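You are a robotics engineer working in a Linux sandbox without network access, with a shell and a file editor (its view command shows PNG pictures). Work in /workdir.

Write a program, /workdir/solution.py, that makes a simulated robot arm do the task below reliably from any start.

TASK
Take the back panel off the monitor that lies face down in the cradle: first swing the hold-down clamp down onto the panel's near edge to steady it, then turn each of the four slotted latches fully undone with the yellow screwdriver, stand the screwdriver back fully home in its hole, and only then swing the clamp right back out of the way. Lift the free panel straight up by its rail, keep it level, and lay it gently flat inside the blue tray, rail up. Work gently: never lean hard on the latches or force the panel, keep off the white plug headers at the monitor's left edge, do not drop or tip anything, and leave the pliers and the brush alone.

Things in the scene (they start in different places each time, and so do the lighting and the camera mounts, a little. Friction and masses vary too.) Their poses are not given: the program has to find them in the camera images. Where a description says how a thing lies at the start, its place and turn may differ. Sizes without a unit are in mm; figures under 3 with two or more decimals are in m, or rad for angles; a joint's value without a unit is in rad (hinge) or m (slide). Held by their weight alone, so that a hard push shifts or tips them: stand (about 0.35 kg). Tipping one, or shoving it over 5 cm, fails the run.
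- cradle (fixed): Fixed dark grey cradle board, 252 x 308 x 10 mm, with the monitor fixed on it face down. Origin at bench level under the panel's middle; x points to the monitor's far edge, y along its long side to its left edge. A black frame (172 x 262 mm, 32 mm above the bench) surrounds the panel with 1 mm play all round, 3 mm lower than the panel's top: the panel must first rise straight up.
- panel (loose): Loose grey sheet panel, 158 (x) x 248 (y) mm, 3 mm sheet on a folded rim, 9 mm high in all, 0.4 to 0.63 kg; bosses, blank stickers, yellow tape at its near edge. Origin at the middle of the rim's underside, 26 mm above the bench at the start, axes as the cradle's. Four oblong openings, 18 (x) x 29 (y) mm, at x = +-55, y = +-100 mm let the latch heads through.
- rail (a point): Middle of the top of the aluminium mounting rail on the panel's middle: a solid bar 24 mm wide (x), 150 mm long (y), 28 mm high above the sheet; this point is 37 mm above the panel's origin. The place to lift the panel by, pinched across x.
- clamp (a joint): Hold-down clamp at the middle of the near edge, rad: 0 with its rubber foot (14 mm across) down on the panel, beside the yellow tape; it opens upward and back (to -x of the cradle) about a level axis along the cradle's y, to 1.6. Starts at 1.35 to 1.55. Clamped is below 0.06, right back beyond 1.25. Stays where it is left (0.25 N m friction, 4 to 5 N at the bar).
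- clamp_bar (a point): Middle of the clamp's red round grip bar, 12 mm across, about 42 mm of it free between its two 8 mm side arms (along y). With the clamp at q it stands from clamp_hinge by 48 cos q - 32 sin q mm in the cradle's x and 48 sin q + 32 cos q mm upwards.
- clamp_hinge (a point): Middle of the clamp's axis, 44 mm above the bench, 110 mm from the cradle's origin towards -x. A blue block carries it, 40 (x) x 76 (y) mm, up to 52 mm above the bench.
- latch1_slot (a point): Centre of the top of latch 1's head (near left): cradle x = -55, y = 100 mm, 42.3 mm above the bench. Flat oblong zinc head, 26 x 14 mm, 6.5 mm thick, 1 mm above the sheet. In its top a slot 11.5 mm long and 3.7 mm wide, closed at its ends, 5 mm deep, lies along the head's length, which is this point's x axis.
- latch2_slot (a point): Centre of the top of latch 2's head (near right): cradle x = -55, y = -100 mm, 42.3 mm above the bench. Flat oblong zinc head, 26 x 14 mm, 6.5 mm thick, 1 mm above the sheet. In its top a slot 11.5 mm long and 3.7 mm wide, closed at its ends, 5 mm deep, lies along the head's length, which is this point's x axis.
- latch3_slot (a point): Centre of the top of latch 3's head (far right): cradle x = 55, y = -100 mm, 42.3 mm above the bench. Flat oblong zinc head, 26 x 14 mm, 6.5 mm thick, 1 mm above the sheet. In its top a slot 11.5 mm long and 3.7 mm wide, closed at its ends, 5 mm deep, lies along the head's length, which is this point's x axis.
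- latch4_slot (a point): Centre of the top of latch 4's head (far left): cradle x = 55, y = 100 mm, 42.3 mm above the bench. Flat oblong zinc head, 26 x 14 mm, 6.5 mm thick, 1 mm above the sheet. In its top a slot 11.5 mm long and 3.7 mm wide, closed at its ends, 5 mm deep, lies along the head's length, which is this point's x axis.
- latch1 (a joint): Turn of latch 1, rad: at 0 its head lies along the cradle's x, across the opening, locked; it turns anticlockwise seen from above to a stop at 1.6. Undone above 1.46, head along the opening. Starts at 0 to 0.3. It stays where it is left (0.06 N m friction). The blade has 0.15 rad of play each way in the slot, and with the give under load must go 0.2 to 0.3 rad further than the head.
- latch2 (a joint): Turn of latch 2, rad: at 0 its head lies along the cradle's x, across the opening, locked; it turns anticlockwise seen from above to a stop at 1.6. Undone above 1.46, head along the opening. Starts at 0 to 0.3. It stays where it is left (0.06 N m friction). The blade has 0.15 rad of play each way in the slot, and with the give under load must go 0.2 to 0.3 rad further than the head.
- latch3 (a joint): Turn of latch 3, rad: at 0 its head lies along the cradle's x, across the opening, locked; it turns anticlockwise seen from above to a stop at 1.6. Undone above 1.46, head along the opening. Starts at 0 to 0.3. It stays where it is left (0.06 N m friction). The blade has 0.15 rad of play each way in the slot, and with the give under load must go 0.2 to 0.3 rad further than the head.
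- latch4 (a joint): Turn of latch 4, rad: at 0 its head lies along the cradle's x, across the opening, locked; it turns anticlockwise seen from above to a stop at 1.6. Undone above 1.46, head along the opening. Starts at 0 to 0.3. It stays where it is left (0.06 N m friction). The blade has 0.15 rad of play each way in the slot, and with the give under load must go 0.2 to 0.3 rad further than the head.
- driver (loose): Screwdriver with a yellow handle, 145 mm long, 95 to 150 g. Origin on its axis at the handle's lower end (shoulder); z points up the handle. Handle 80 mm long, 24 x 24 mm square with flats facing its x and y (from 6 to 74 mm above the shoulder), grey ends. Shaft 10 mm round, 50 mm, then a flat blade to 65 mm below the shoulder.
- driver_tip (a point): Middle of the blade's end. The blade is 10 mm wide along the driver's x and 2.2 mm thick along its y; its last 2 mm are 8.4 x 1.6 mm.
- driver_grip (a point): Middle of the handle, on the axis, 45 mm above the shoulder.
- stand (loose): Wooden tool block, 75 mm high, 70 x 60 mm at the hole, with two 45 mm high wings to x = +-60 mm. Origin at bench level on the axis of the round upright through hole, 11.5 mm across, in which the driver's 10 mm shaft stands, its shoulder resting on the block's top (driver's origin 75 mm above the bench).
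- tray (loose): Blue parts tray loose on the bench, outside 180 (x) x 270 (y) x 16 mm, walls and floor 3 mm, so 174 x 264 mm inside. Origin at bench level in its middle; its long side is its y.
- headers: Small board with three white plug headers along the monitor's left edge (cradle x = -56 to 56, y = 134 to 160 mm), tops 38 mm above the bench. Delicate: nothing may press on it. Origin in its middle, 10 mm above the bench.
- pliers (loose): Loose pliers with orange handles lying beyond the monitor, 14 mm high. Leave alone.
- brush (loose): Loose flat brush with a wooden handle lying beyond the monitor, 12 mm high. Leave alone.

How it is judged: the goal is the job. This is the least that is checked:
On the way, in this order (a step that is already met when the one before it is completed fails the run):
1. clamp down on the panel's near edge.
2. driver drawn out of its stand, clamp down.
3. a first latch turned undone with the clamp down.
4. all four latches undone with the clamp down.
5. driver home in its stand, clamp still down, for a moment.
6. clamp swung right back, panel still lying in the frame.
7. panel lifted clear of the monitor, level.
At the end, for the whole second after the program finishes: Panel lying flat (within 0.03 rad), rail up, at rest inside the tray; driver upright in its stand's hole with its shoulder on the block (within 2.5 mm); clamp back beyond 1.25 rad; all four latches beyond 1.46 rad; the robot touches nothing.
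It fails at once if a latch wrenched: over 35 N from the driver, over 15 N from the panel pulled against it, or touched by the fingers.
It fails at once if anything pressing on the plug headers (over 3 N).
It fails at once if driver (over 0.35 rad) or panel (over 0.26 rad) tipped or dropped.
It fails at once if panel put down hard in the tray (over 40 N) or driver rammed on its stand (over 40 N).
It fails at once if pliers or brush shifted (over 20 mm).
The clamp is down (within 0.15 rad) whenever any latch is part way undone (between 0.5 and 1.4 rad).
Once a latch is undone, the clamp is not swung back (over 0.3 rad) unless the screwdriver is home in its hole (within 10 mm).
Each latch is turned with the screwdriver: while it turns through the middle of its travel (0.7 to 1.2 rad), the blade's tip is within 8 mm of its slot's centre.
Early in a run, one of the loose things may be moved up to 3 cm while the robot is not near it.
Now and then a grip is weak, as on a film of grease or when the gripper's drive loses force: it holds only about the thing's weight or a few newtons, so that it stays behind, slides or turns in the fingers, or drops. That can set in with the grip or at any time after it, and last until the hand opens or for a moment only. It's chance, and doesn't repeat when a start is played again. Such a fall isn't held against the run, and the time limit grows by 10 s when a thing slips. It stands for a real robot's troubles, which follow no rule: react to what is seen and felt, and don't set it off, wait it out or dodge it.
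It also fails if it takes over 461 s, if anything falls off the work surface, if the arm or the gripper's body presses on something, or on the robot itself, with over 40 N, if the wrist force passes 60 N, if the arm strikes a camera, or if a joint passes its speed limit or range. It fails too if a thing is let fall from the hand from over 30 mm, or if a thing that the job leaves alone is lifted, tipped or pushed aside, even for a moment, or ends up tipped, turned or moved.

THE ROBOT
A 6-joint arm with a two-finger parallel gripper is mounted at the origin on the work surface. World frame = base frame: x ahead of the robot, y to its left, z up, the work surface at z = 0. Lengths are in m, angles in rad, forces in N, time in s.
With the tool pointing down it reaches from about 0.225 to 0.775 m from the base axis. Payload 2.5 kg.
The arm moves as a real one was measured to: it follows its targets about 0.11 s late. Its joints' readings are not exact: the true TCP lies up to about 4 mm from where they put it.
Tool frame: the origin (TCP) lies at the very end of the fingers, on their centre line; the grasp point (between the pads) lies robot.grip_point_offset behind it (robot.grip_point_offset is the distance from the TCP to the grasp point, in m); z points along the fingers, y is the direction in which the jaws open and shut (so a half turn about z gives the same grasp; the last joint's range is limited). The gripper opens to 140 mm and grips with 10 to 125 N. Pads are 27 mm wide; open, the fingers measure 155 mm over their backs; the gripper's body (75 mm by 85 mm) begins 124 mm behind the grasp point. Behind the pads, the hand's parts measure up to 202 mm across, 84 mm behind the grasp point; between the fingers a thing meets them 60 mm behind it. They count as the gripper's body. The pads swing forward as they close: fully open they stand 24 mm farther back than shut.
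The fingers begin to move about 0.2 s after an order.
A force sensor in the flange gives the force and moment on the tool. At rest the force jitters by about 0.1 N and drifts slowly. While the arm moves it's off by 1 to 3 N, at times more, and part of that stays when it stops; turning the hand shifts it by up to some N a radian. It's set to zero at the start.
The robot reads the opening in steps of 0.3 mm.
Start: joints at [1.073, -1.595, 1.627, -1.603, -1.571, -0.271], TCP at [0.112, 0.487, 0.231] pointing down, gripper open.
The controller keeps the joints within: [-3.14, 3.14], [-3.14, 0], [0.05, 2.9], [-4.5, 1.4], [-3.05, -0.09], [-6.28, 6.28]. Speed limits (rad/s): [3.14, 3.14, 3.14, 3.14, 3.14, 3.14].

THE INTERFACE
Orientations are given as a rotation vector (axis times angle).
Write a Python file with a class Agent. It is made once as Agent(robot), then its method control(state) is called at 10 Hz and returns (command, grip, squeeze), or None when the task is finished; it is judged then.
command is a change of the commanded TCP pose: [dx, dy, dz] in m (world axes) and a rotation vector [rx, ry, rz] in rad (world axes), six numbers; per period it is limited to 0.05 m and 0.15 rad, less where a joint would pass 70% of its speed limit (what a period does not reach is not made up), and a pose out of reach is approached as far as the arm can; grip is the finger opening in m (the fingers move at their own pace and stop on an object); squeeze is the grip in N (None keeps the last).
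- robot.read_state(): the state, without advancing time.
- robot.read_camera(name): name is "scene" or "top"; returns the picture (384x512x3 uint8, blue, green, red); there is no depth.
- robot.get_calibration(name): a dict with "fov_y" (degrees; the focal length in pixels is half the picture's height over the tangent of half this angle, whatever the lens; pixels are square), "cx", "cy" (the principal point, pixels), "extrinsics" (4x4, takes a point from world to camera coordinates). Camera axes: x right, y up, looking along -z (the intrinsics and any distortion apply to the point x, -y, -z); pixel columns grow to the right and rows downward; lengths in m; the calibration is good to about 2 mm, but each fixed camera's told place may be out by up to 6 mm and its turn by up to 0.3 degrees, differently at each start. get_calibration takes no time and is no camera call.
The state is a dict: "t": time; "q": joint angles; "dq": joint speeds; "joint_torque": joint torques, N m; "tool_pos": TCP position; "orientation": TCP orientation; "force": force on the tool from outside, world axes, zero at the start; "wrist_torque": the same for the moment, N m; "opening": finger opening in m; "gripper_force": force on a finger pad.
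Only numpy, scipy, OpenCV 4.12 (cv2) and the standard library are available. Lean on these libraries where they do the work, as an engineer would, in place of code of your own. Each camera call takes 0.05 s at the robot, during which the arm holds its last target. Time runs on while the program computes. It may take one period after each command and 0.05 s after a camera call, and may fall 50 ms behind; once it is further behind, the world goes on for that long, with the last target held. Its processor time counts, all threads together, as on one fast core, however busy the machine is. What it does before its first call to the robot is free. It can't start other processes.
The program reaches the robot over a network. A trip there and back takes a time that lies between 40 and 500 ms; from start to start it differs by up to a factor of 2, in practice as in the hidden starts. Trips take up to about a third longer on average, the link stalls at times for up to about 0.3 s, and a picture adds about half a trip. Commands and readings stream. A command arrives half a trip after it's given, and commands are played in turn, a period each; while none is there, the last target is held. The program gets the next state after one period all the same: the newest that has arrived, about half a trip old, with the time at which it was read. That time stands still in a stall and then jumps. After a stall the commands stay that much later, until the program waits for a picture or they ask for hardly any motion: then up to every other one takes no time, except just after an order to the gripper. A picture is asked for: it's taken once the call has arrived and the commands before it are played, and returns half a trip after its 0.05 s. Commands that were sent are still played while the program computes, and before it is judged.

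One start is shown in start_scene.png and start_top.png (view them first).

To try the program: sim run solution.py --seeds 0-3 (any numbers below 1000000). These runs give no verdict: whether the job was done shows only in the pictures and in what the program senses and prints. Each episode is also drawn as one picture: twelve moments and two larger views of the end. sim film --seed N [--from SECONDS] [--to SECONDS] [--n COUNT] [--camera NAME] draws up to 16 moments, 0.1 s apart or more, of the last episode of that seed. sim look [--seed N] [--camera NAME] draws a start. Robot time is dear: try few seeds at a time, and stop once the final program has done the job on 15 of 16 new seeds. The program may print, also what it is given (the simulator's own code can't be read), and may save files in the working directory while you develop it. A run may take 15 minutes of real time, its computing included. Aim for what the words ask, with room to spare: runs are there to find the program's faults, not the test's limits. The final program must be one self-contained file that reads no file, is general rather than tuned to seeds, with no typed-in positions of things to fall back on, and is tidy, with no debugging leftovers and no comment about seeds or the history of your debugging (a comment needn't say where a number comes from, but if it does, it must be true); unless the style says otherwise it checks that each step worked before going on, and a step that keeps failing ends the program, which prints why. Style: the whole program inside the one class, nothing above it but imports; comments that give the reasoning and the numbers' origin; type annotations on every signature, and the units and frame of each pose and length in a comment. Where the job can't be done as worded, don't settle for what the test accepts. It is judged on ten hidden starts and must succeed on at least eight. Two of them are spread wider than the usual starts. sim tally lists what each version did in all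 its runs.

View /workdir/start_scene.png

View /workdir/start_top.png

```bash
cd /workdir; ls -la; sim --help; sim run --help; sim film --help; sim look --help; nproc; python3 -V; python3 -c "import cv2,scipy,numpy;print(cv2.__version__,scipy.__version__,numpy.__version__)"; pip list 2>/dev/null
```

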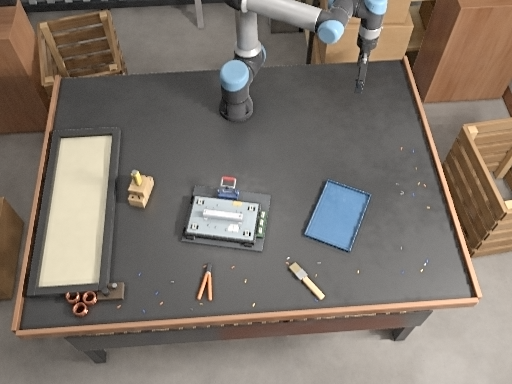

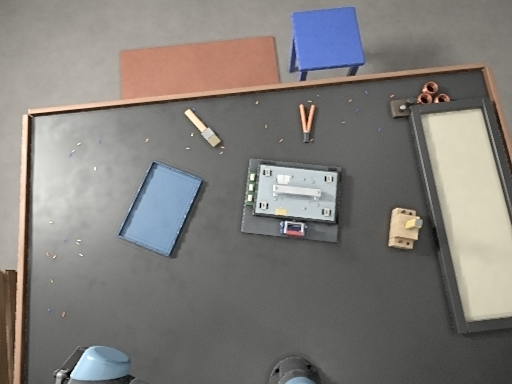

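```text
total 516
drwxr-xr-x  3 agent agent   4096 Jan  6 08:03 .
drwxr-xr-x 23 root  root    4096 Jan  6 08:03 ..
drwxr-xr-x  2 agent agent   4096 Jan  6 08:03 pics
-rw-r--r--  1 agent agent 267545 Jan  1  1970 start_scene.png
-rw-r--r--  1 agent agent 242037 Jan  1  1970 start_top.png
usage: sim [-h] {run,look,film,tally} ...

positional arguments:
  {run,look,film,tally}

options:
  -h, --help            show this help message and exit
usage: sim run [-h] [--seeds SEEDS] [--film] program

positional arguments:
  program

options:
  -h, --help     show this help message and exit
  --seeds SEEDS
  --film
usage: sim film [-h] [--seed SEED] [--from START] [--to STOP] [--n N]
                [--camera CAMERA]

options:
  -h, --help       show this help message and exit
  --seed SEED
  --from START
  --to STOP
  --n N
  --camera CAMERA
usage: sim look [-h] [--seed SEED] [--camera CAMERA]

options:
  -h, --help       show this help message and exit
  --seed SEED
  --camera CAMERA
4
Python 3.13.15
4.12.0 1.16.1 2.3.5
```

```bash
cd /workdir; cat > cap.py <<'E'
import numpy as np, cv2, pickle, time, os
class Agent:
    def __init__(s, robot):
        s.r=robot
        print([a for a in dir(robot) if not a.startswith('_')], robot.grip_point_offset)
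        d={n:robot.get_calibration(n) for n in('scene','top')}
        st=robot.read_state()
        im={n:[robot.read_camera(n) for i in range(3)] for n in d}
        k=len([f for f in os.listdir('data') if f.startswith('cap')])
        pickle.dump((d,im,st),open(f'data/cap{k}.pkl','wb'))
        if k==0: print(d,st)
        print(k,robot.read_state()['t'])
    def control(s,st): return None
E
mkdir -p data; time sim run cap.py --seeds 0-1; ls data pics; sim tally
```

```bash
cd /workdir; python3 -c "
import cv2,numpy as np
a=cv2.imread('start_top.png');b=cv2.imread('start_scene.png')
A=cv2.resize(a[140:260,230:440],None,fx=6,fy=6,interpolation=cv2.INTER_CUBIC)
B=cv2.resize(b[150:270,100:310],None,fx=6,fy=6,interpolation=cv2.INTER_CUBIC)
cv2.imwrite('z.png',np.vstack([A,B]))"
```

View /workdir/z.png

```text
seed 0: ran (4.44 s)
  peaks (forces smoothed over 0.04 s; joint_speed as a share of its limit): {'wrist_N': 0.03, 'joint_speed': 0.0}
  printed:
    ['IKError', 'get_calibration', 'grip_point_offset', 'read_camera', 'read_state'] 0.0188
    {'scene': {'fov_y': 40.84630302068772, 'cx': 255.39144331508223, 'cy': 205.82177227557602, 'extrinsics': array([[ 0.04195919,  0.99910547,  0.00526185, -0.0727009 ],
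           [-0.8617259 ,  0.03352341,  0.50626539,  0.42393212],
           [ 0.50563613, -0.02577676,  0.86236168, -2.30179605],
           [ 0.        ,  0.        ,  0.        ,  1.        ]])}, 'top': {'fov_y': 54.31581806135979, 'cx': 263.04463616646945, 'cy': 194.39453034196833, 'extrinsics': array([[-0.02447739, -0.99969774, -0.0022996 ,  0.04305697],
           [ 0.97501196, -0.02438089,  0.22081046, -0.57147326],
           [-0.22079978,  0.00316272,  0.97531403, -1.11116731],
           [ 0.        ,  0.        ,  0.        ,  1.        ]])}} {'t': 0.0, 'q': array([ 1.072692, -1.5945  ,  1.6272  , -1.6035  , -1.5708  , -0.271308]), 'dq': array([ 1.90457615e-04, -3.36388390e-04,  4.54256299e-04, -1.46740495e-03,
            1.98890361e-04,  6.17028307e-05]), 'joint_torque': array([ 5.44864595e-03, -2.23431212e+01, -2.37260593e+01, -2.65821273e+00,
           -1.75607256e-03,  2.63498396e-03]), 'tool_pos': array([0.11242986, 0.48720425, 0.23119886]), 'orientation': array([2.45854017e+00, 1.95580479e+00, 7.56339469e-06]), 'force': array([0., 0., 0.]), 'wrist_torque': array([-4.73592192e-05, -6.66359344e-04,  4.03087697e-04]), 'gripper_force': 0.0, 'opening': 0.140007}
    0 2.9833
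seed 1: ran (4.58 s)
  peaks (forces smoothed over 0.04 s; joint_speed as a share of its limit): {'wrist_N': 0.03, 'joint_speed': 0.0}
  printed:
    ['IKError', 'get_calibration', 'grip_point_offset', 'read_camera', 'read_state'] 0.0188
    1 3.1167
2 run
data:
cap0.pkl
cap1.pkl

pics:
version 1, cap.py: 2 runs, on seeds 0-1; peak wrist force 0 N, highest fall 0 mm, largest shift of a thing to be left alone 0 mm
The program as it stands hasn't run.

real	0m11.179s
user	0m0.043s
sys	0m0.008s
```

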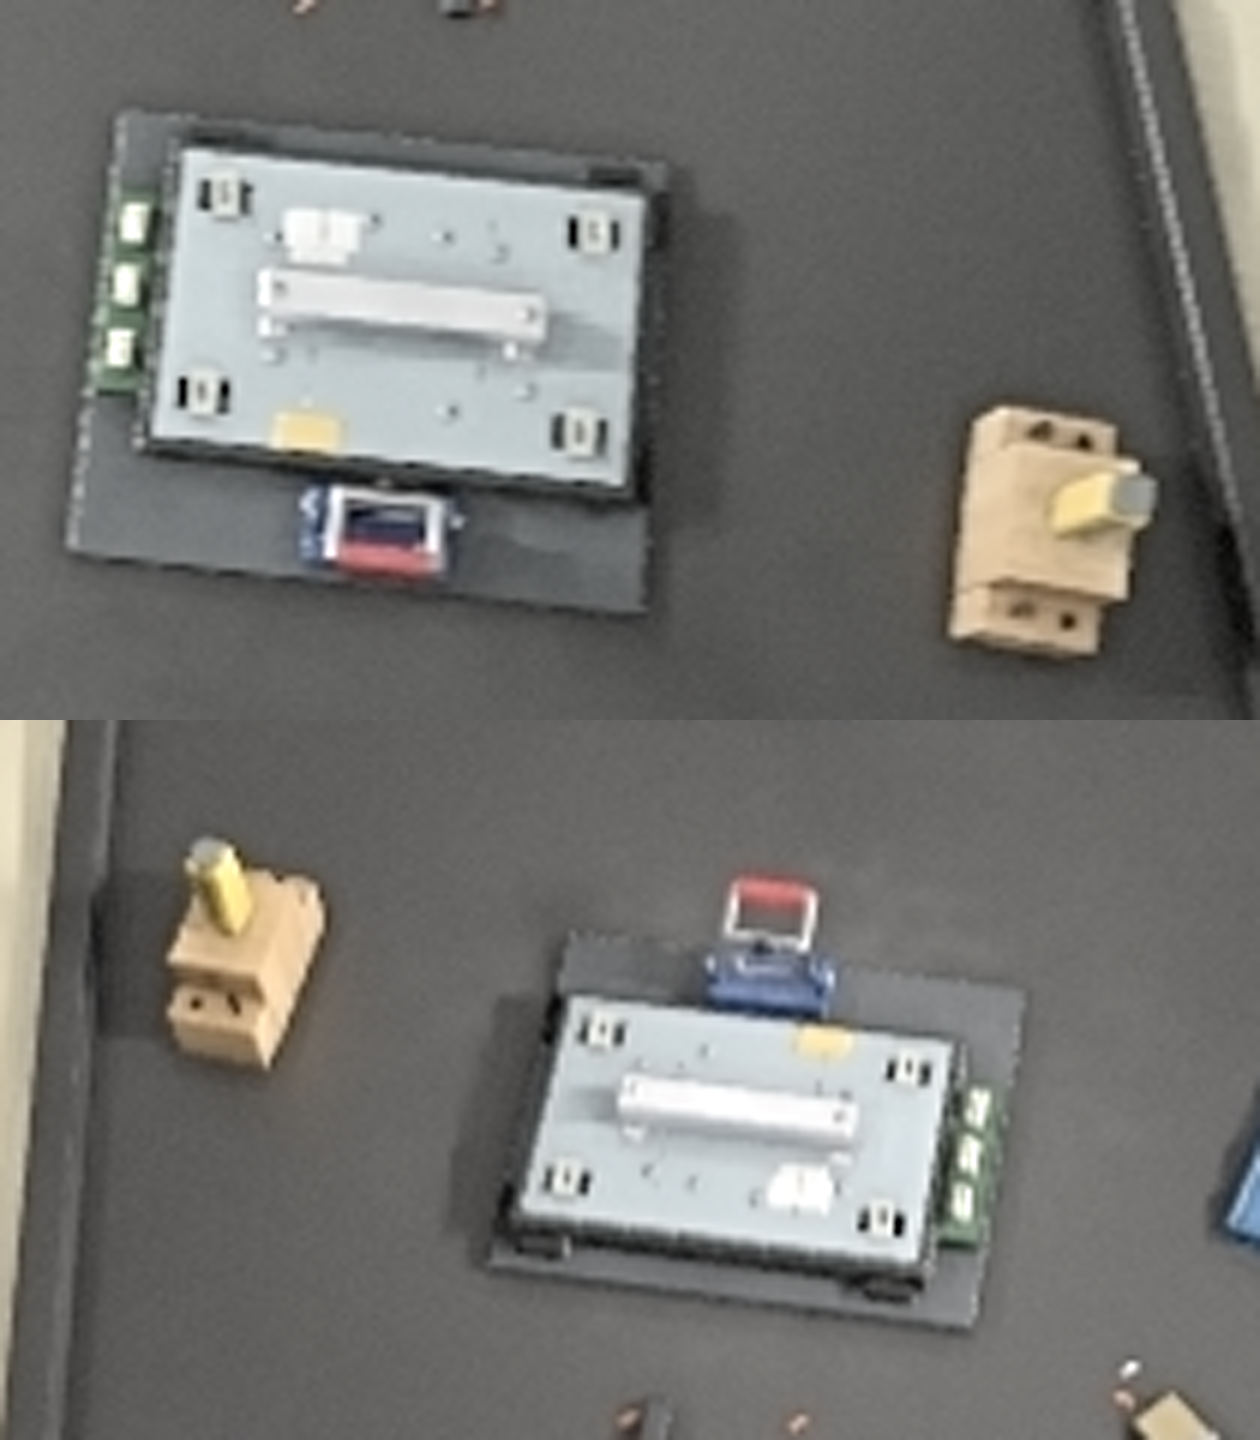

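```bash
cd /workdir; sed -i 's/range(3)/range(2)/' cap.py; sim run cap.py --seeds 2-13 | grep -v -e peaks -e IKE -e printed; ls pics; sim look --seed 3; sim look --seed 3 --camera foo; python3 -c "
import pickle,cv2,numpy as np
D=[pickle.load(open(f'data/cap{k}.pkl','rb')) for k in range(14)]
for n in ('top','scene'):
  cv2.imwrite(n+'_all.png',np.vstack([np.hstack([D[r*4+c][1][n][0] for c in range(4)]) for r in range(3)]))
  for d in D:
    c=d[0][n];print(n,np.round(np.linalg.inv(c['extrinsics'])[:3,3],3),round(c['fov_y'],1),round(c['cx']),round(c['cy']),np.std(d[1][n][0].astype(float)-d[1][n][1]))
"
```

View /workdir/top_all.png

View /workdir/scene_all.png

```text
seed 2: ran (3.76 s)
    2 2.275
seed 3: ran (3.8 s)
    4 2.3083
seed 4: ran (4.37 s)
    5 2.8333
seed 5: ran (3.62 s)
    3 2.1417
seed 6: ran (4.5 s)
    8 2.95
seed 7: ran (3.74 s)
    6 2.2583
seed 8: ran (3.53 s)
    7 2.0667
seed 9: ran (4.5 s)
    9 2.95
seed 10: ran (3.43 s)
    10 1.9667
seed 11: ran (4.38 s)
    11 2.8417
seed 12: ran (4.5 s)
    12 2.95
seed 13: ran (4.5 s)
    13 2.95
12 run
picture: /workdir/pics/look_1.png
top [0.313 0.033 1.21 ] 54.3 263 194 2.0522844243012894
top [0.295 0.043 1.231] 54.3 263 194 2.1804832279839546
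top [0.307 0.06  1.236] 54.3 263 194 2.026190159883262
top [0.305 0.055 1.222] 54.3 263 194 2.108176901570957
top [0.32  0.043 1.237] 54.3 263 194 2.0427268328865655
top [0.296 0.03  1.234] 54.3 263 194 1.9944573778807022
top [0.292 0.034 1.215] 54.3 263 194 2.0317144120790056
top [0.327 0.052 1.227] 54.3 263 194 2.220590326372006
top [0.333 0.029 1.225] 54.3 263 194 1.9623013589796694
top [0.306 0.043 1.236] 54.3 263 194 2.052253098064576
top [0.332 0.033 1.241] 54.3 263 194 2.0362909858582228
top [0.302 0.035 1.242] 54.3 263 194 2.22330548949505
top [0.315 0.05  1.224] 54.3 263 194 2.125709208301605
top [0.33  0.04  1.238] 54.3 263 194 2.0600494850000204
scene [ 1.532e+00 -1.000e-03  1.771e+00] 40.8 255 206 2.140066879304348
scene [ 1.535 -0.022  1.732] 40.8 255 206 2.2120884317360994
scene [1.552 0.005 1.757] 40.8 255 206 2.1935076664192747
scene [ 1.539 -0.013  1.757] 40.8 255 206 2.148392607286638
scene [ 1.551 -0.01   1.758] 40.8 255 206 2.225915748443127
scene [1.548 0.015 1.757] 40.8 255 206 2.1706820080858136
scene [ 1.526 -0.018  1.732] 40.8 255 206 2.141304830113178
scene [ 1.566 -0.002  1.731] 40.8 255 206 2.187515788905936
scene [ 1.534 -0.007  1.763] 40.8 255 206 2.3080205907499325
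scene [1.54  0.006 1.743] 40.8 255 206 2.1649205224548713
scene [1.535 0.004 1.755] 40.8 255 206 2.1263942420099204
scene [1.527 0.016 1.756] 40.8 255 206 2.2131944140666064
scene [1.539 0.005 1.766] 40.8 255 206 2.120995270199174
scene [1.556 0.    1.76 ] 40.8 255 206 2.2128624402070076
refused: cameras: scene, top
```

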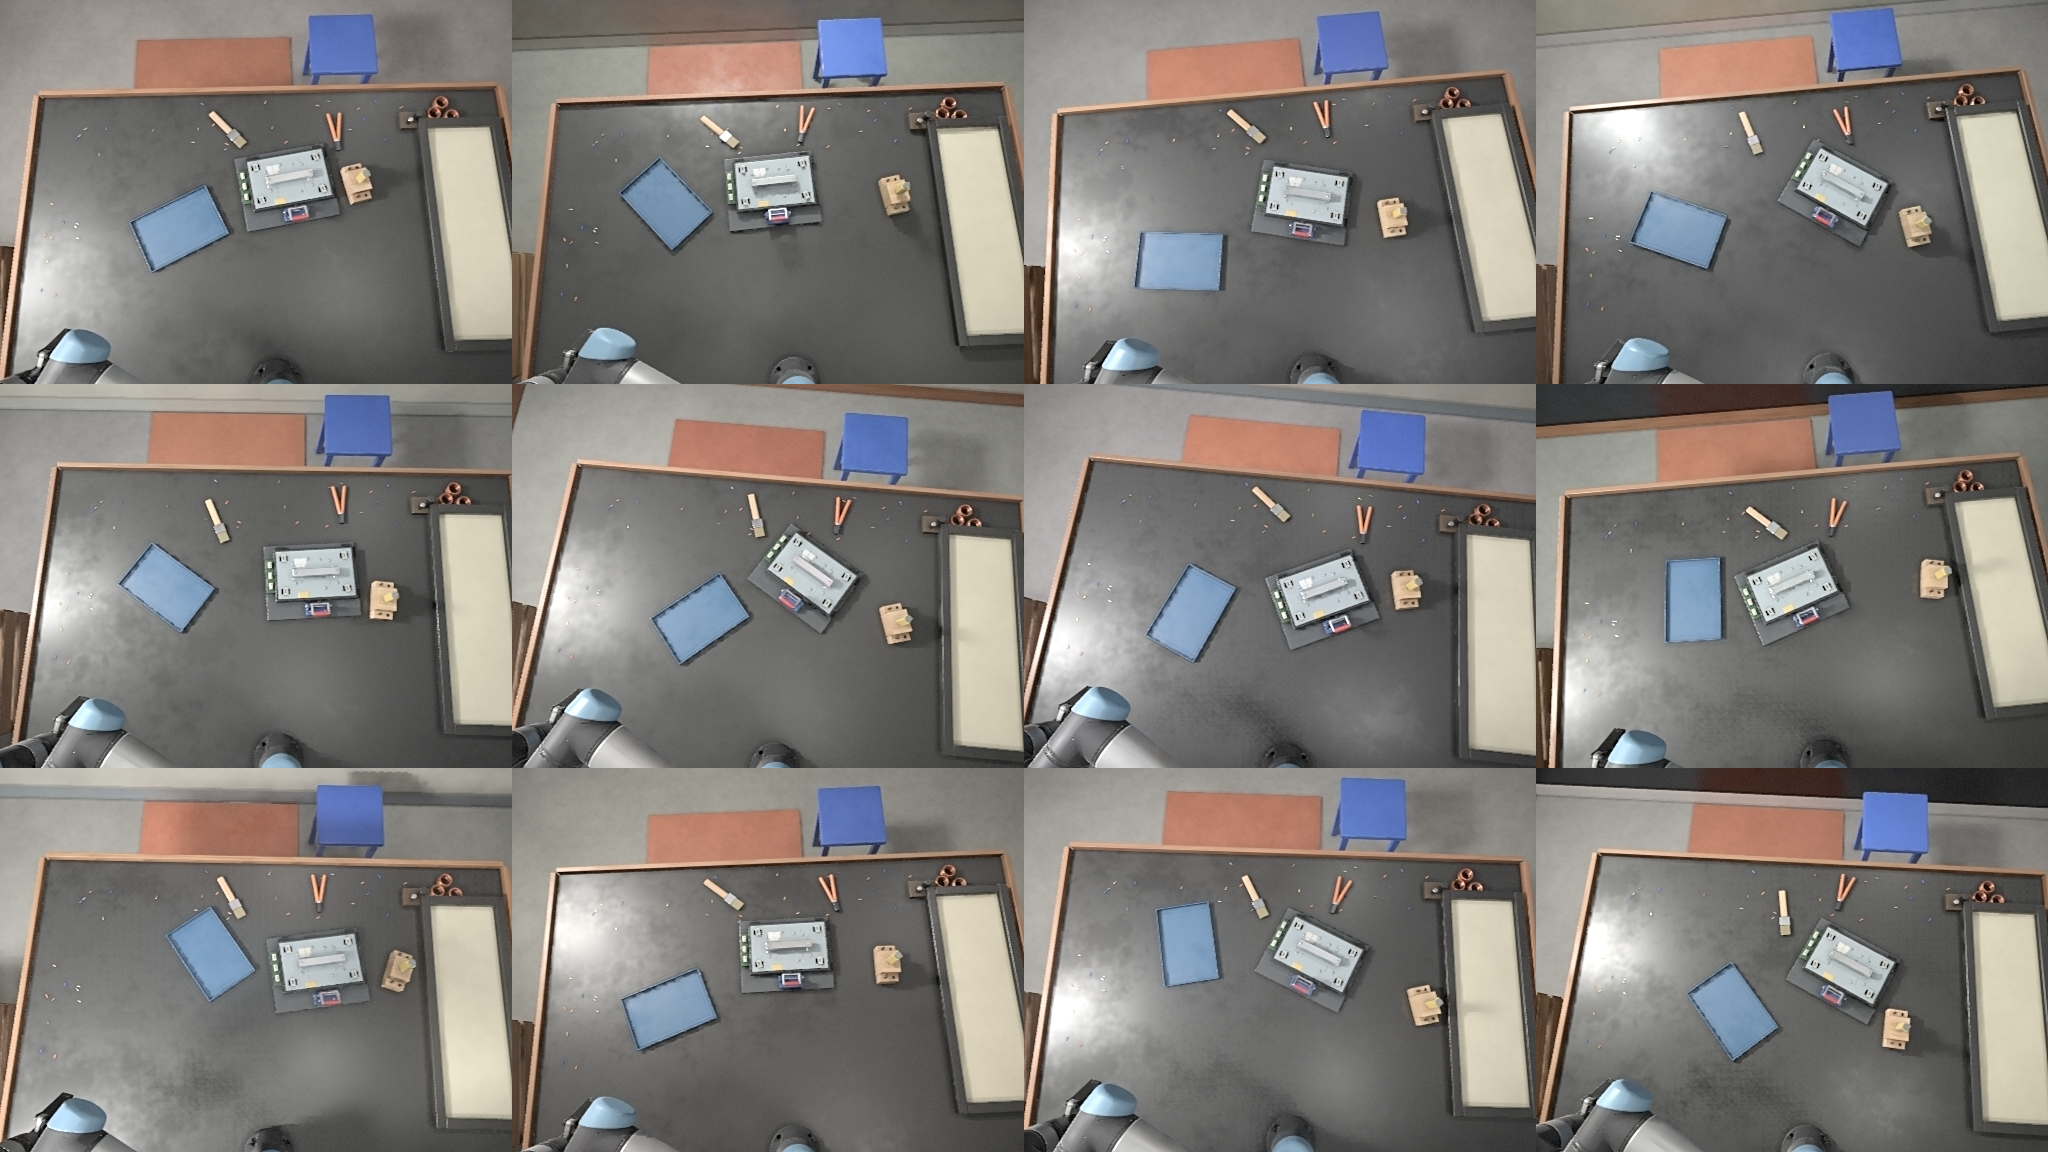

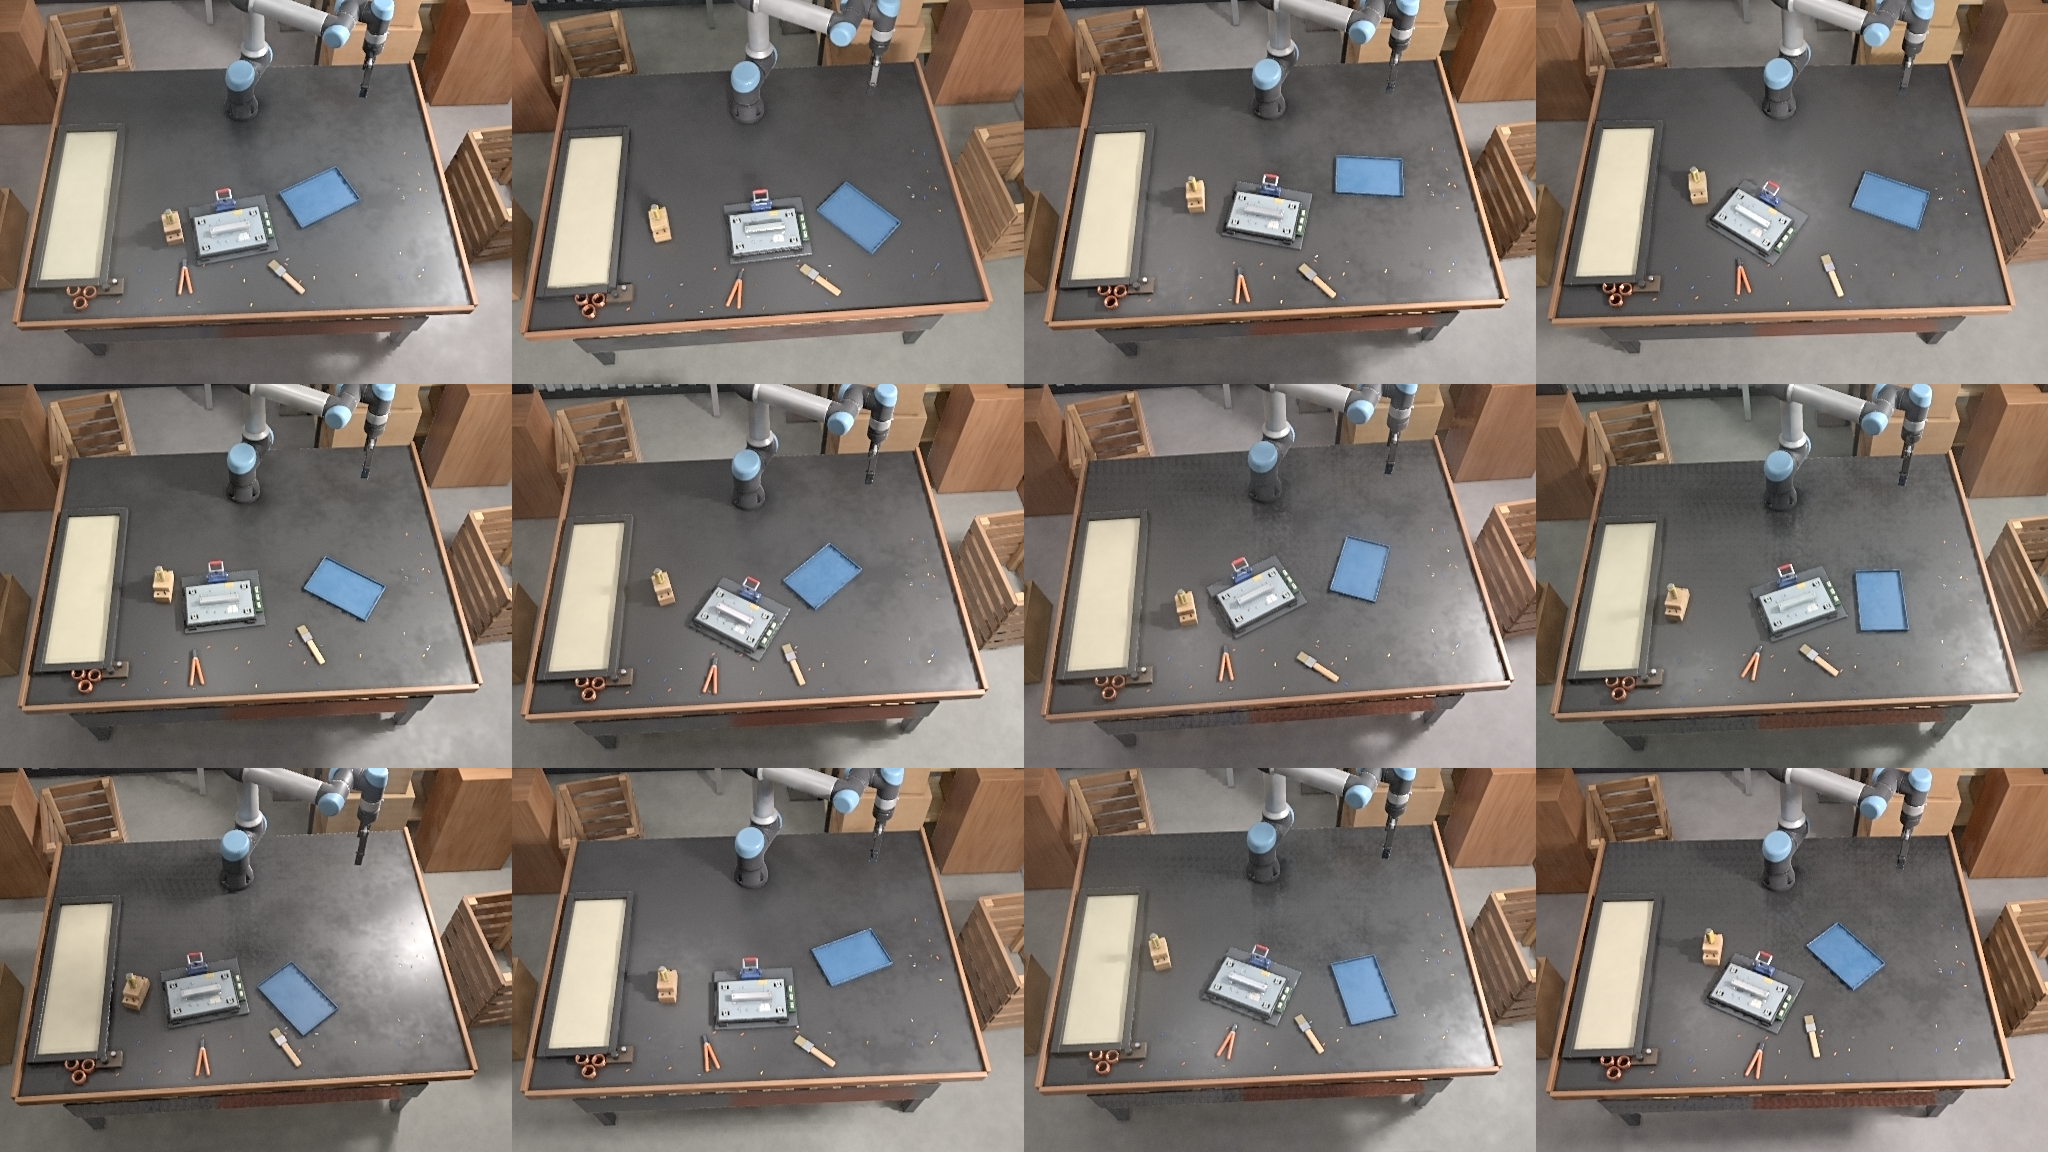

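```bash
cd /workdir; cat > lib.py <<'E'
import pickle,cv2,numpy as np
def load(k): return pickle.load(open(f'data/cap{k}.pkl','rb'))
def proj(c,P):
    P=np.asarray(P,float);E=c['extrinsics'];f=192/np.tan(np.radians(c['fov_y'])/2)
    p=P@E[:3,:3].T+E[:3,3]
    return np.stack([c['cx']+f*p[...,0]/-p[...,2],c['cy']+f*p[...,1]/p[...,2]],-1)
def ortho(c,im,x0,y0,z,half,res,yaw=0):
    g=np.arange(-half,half,res);U,V=np.meshgrid(-g,-g,indexing='ij')
    P=np.stack([x0+U*np.cos(yaw)-V*np.sin(yaw),y0+U*np.sin(yaw)+V*np.cos(yaw),0*U+z],-1)
    uv=proj(c,P).astype(np.float32)
    return cv2.remap(im,uv[...,0],uv[...,1],cv2.INTER_CUBIC)
E
python3 -c "
from lib import *
rows=[]
for k in range(14):
  d,im,st=load(k);t=[]
  for n in ('top','scene'):
    I=np.mean(im[n],0).astype(np.uint8);h=cv2.cvtColor(I,cv2.COLOR_BGR2HSV)
    m=cv2.inRange(h,(10,60,120),(30,200,255))
    nn,l,s,c=cv2.connectedComponentsWithStats(m)
    best=[i for i in range(1,nn) if 250<s[i,4]<1500 and s[i,2]<50 and s[i,3]<55 and 140<c[i,1]<280 and 100<c[i,0]<440]
    i=max(best,key=lambda i:s[i,4]);u,v=c[i].astype(int)
    t.append(cv2.resize(I[v-28:v+28,u-24:u+24],None,fx=7,fy=7,interpolation=cv2.INTER_CUBIC))
  rows.append(np.hstack(t))
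cv2.imwrite('z.png',np.vstack([np.hstack(rows[r*3:r*3+3]) for r in range(4)]))
"
```

View /workdir/z.png

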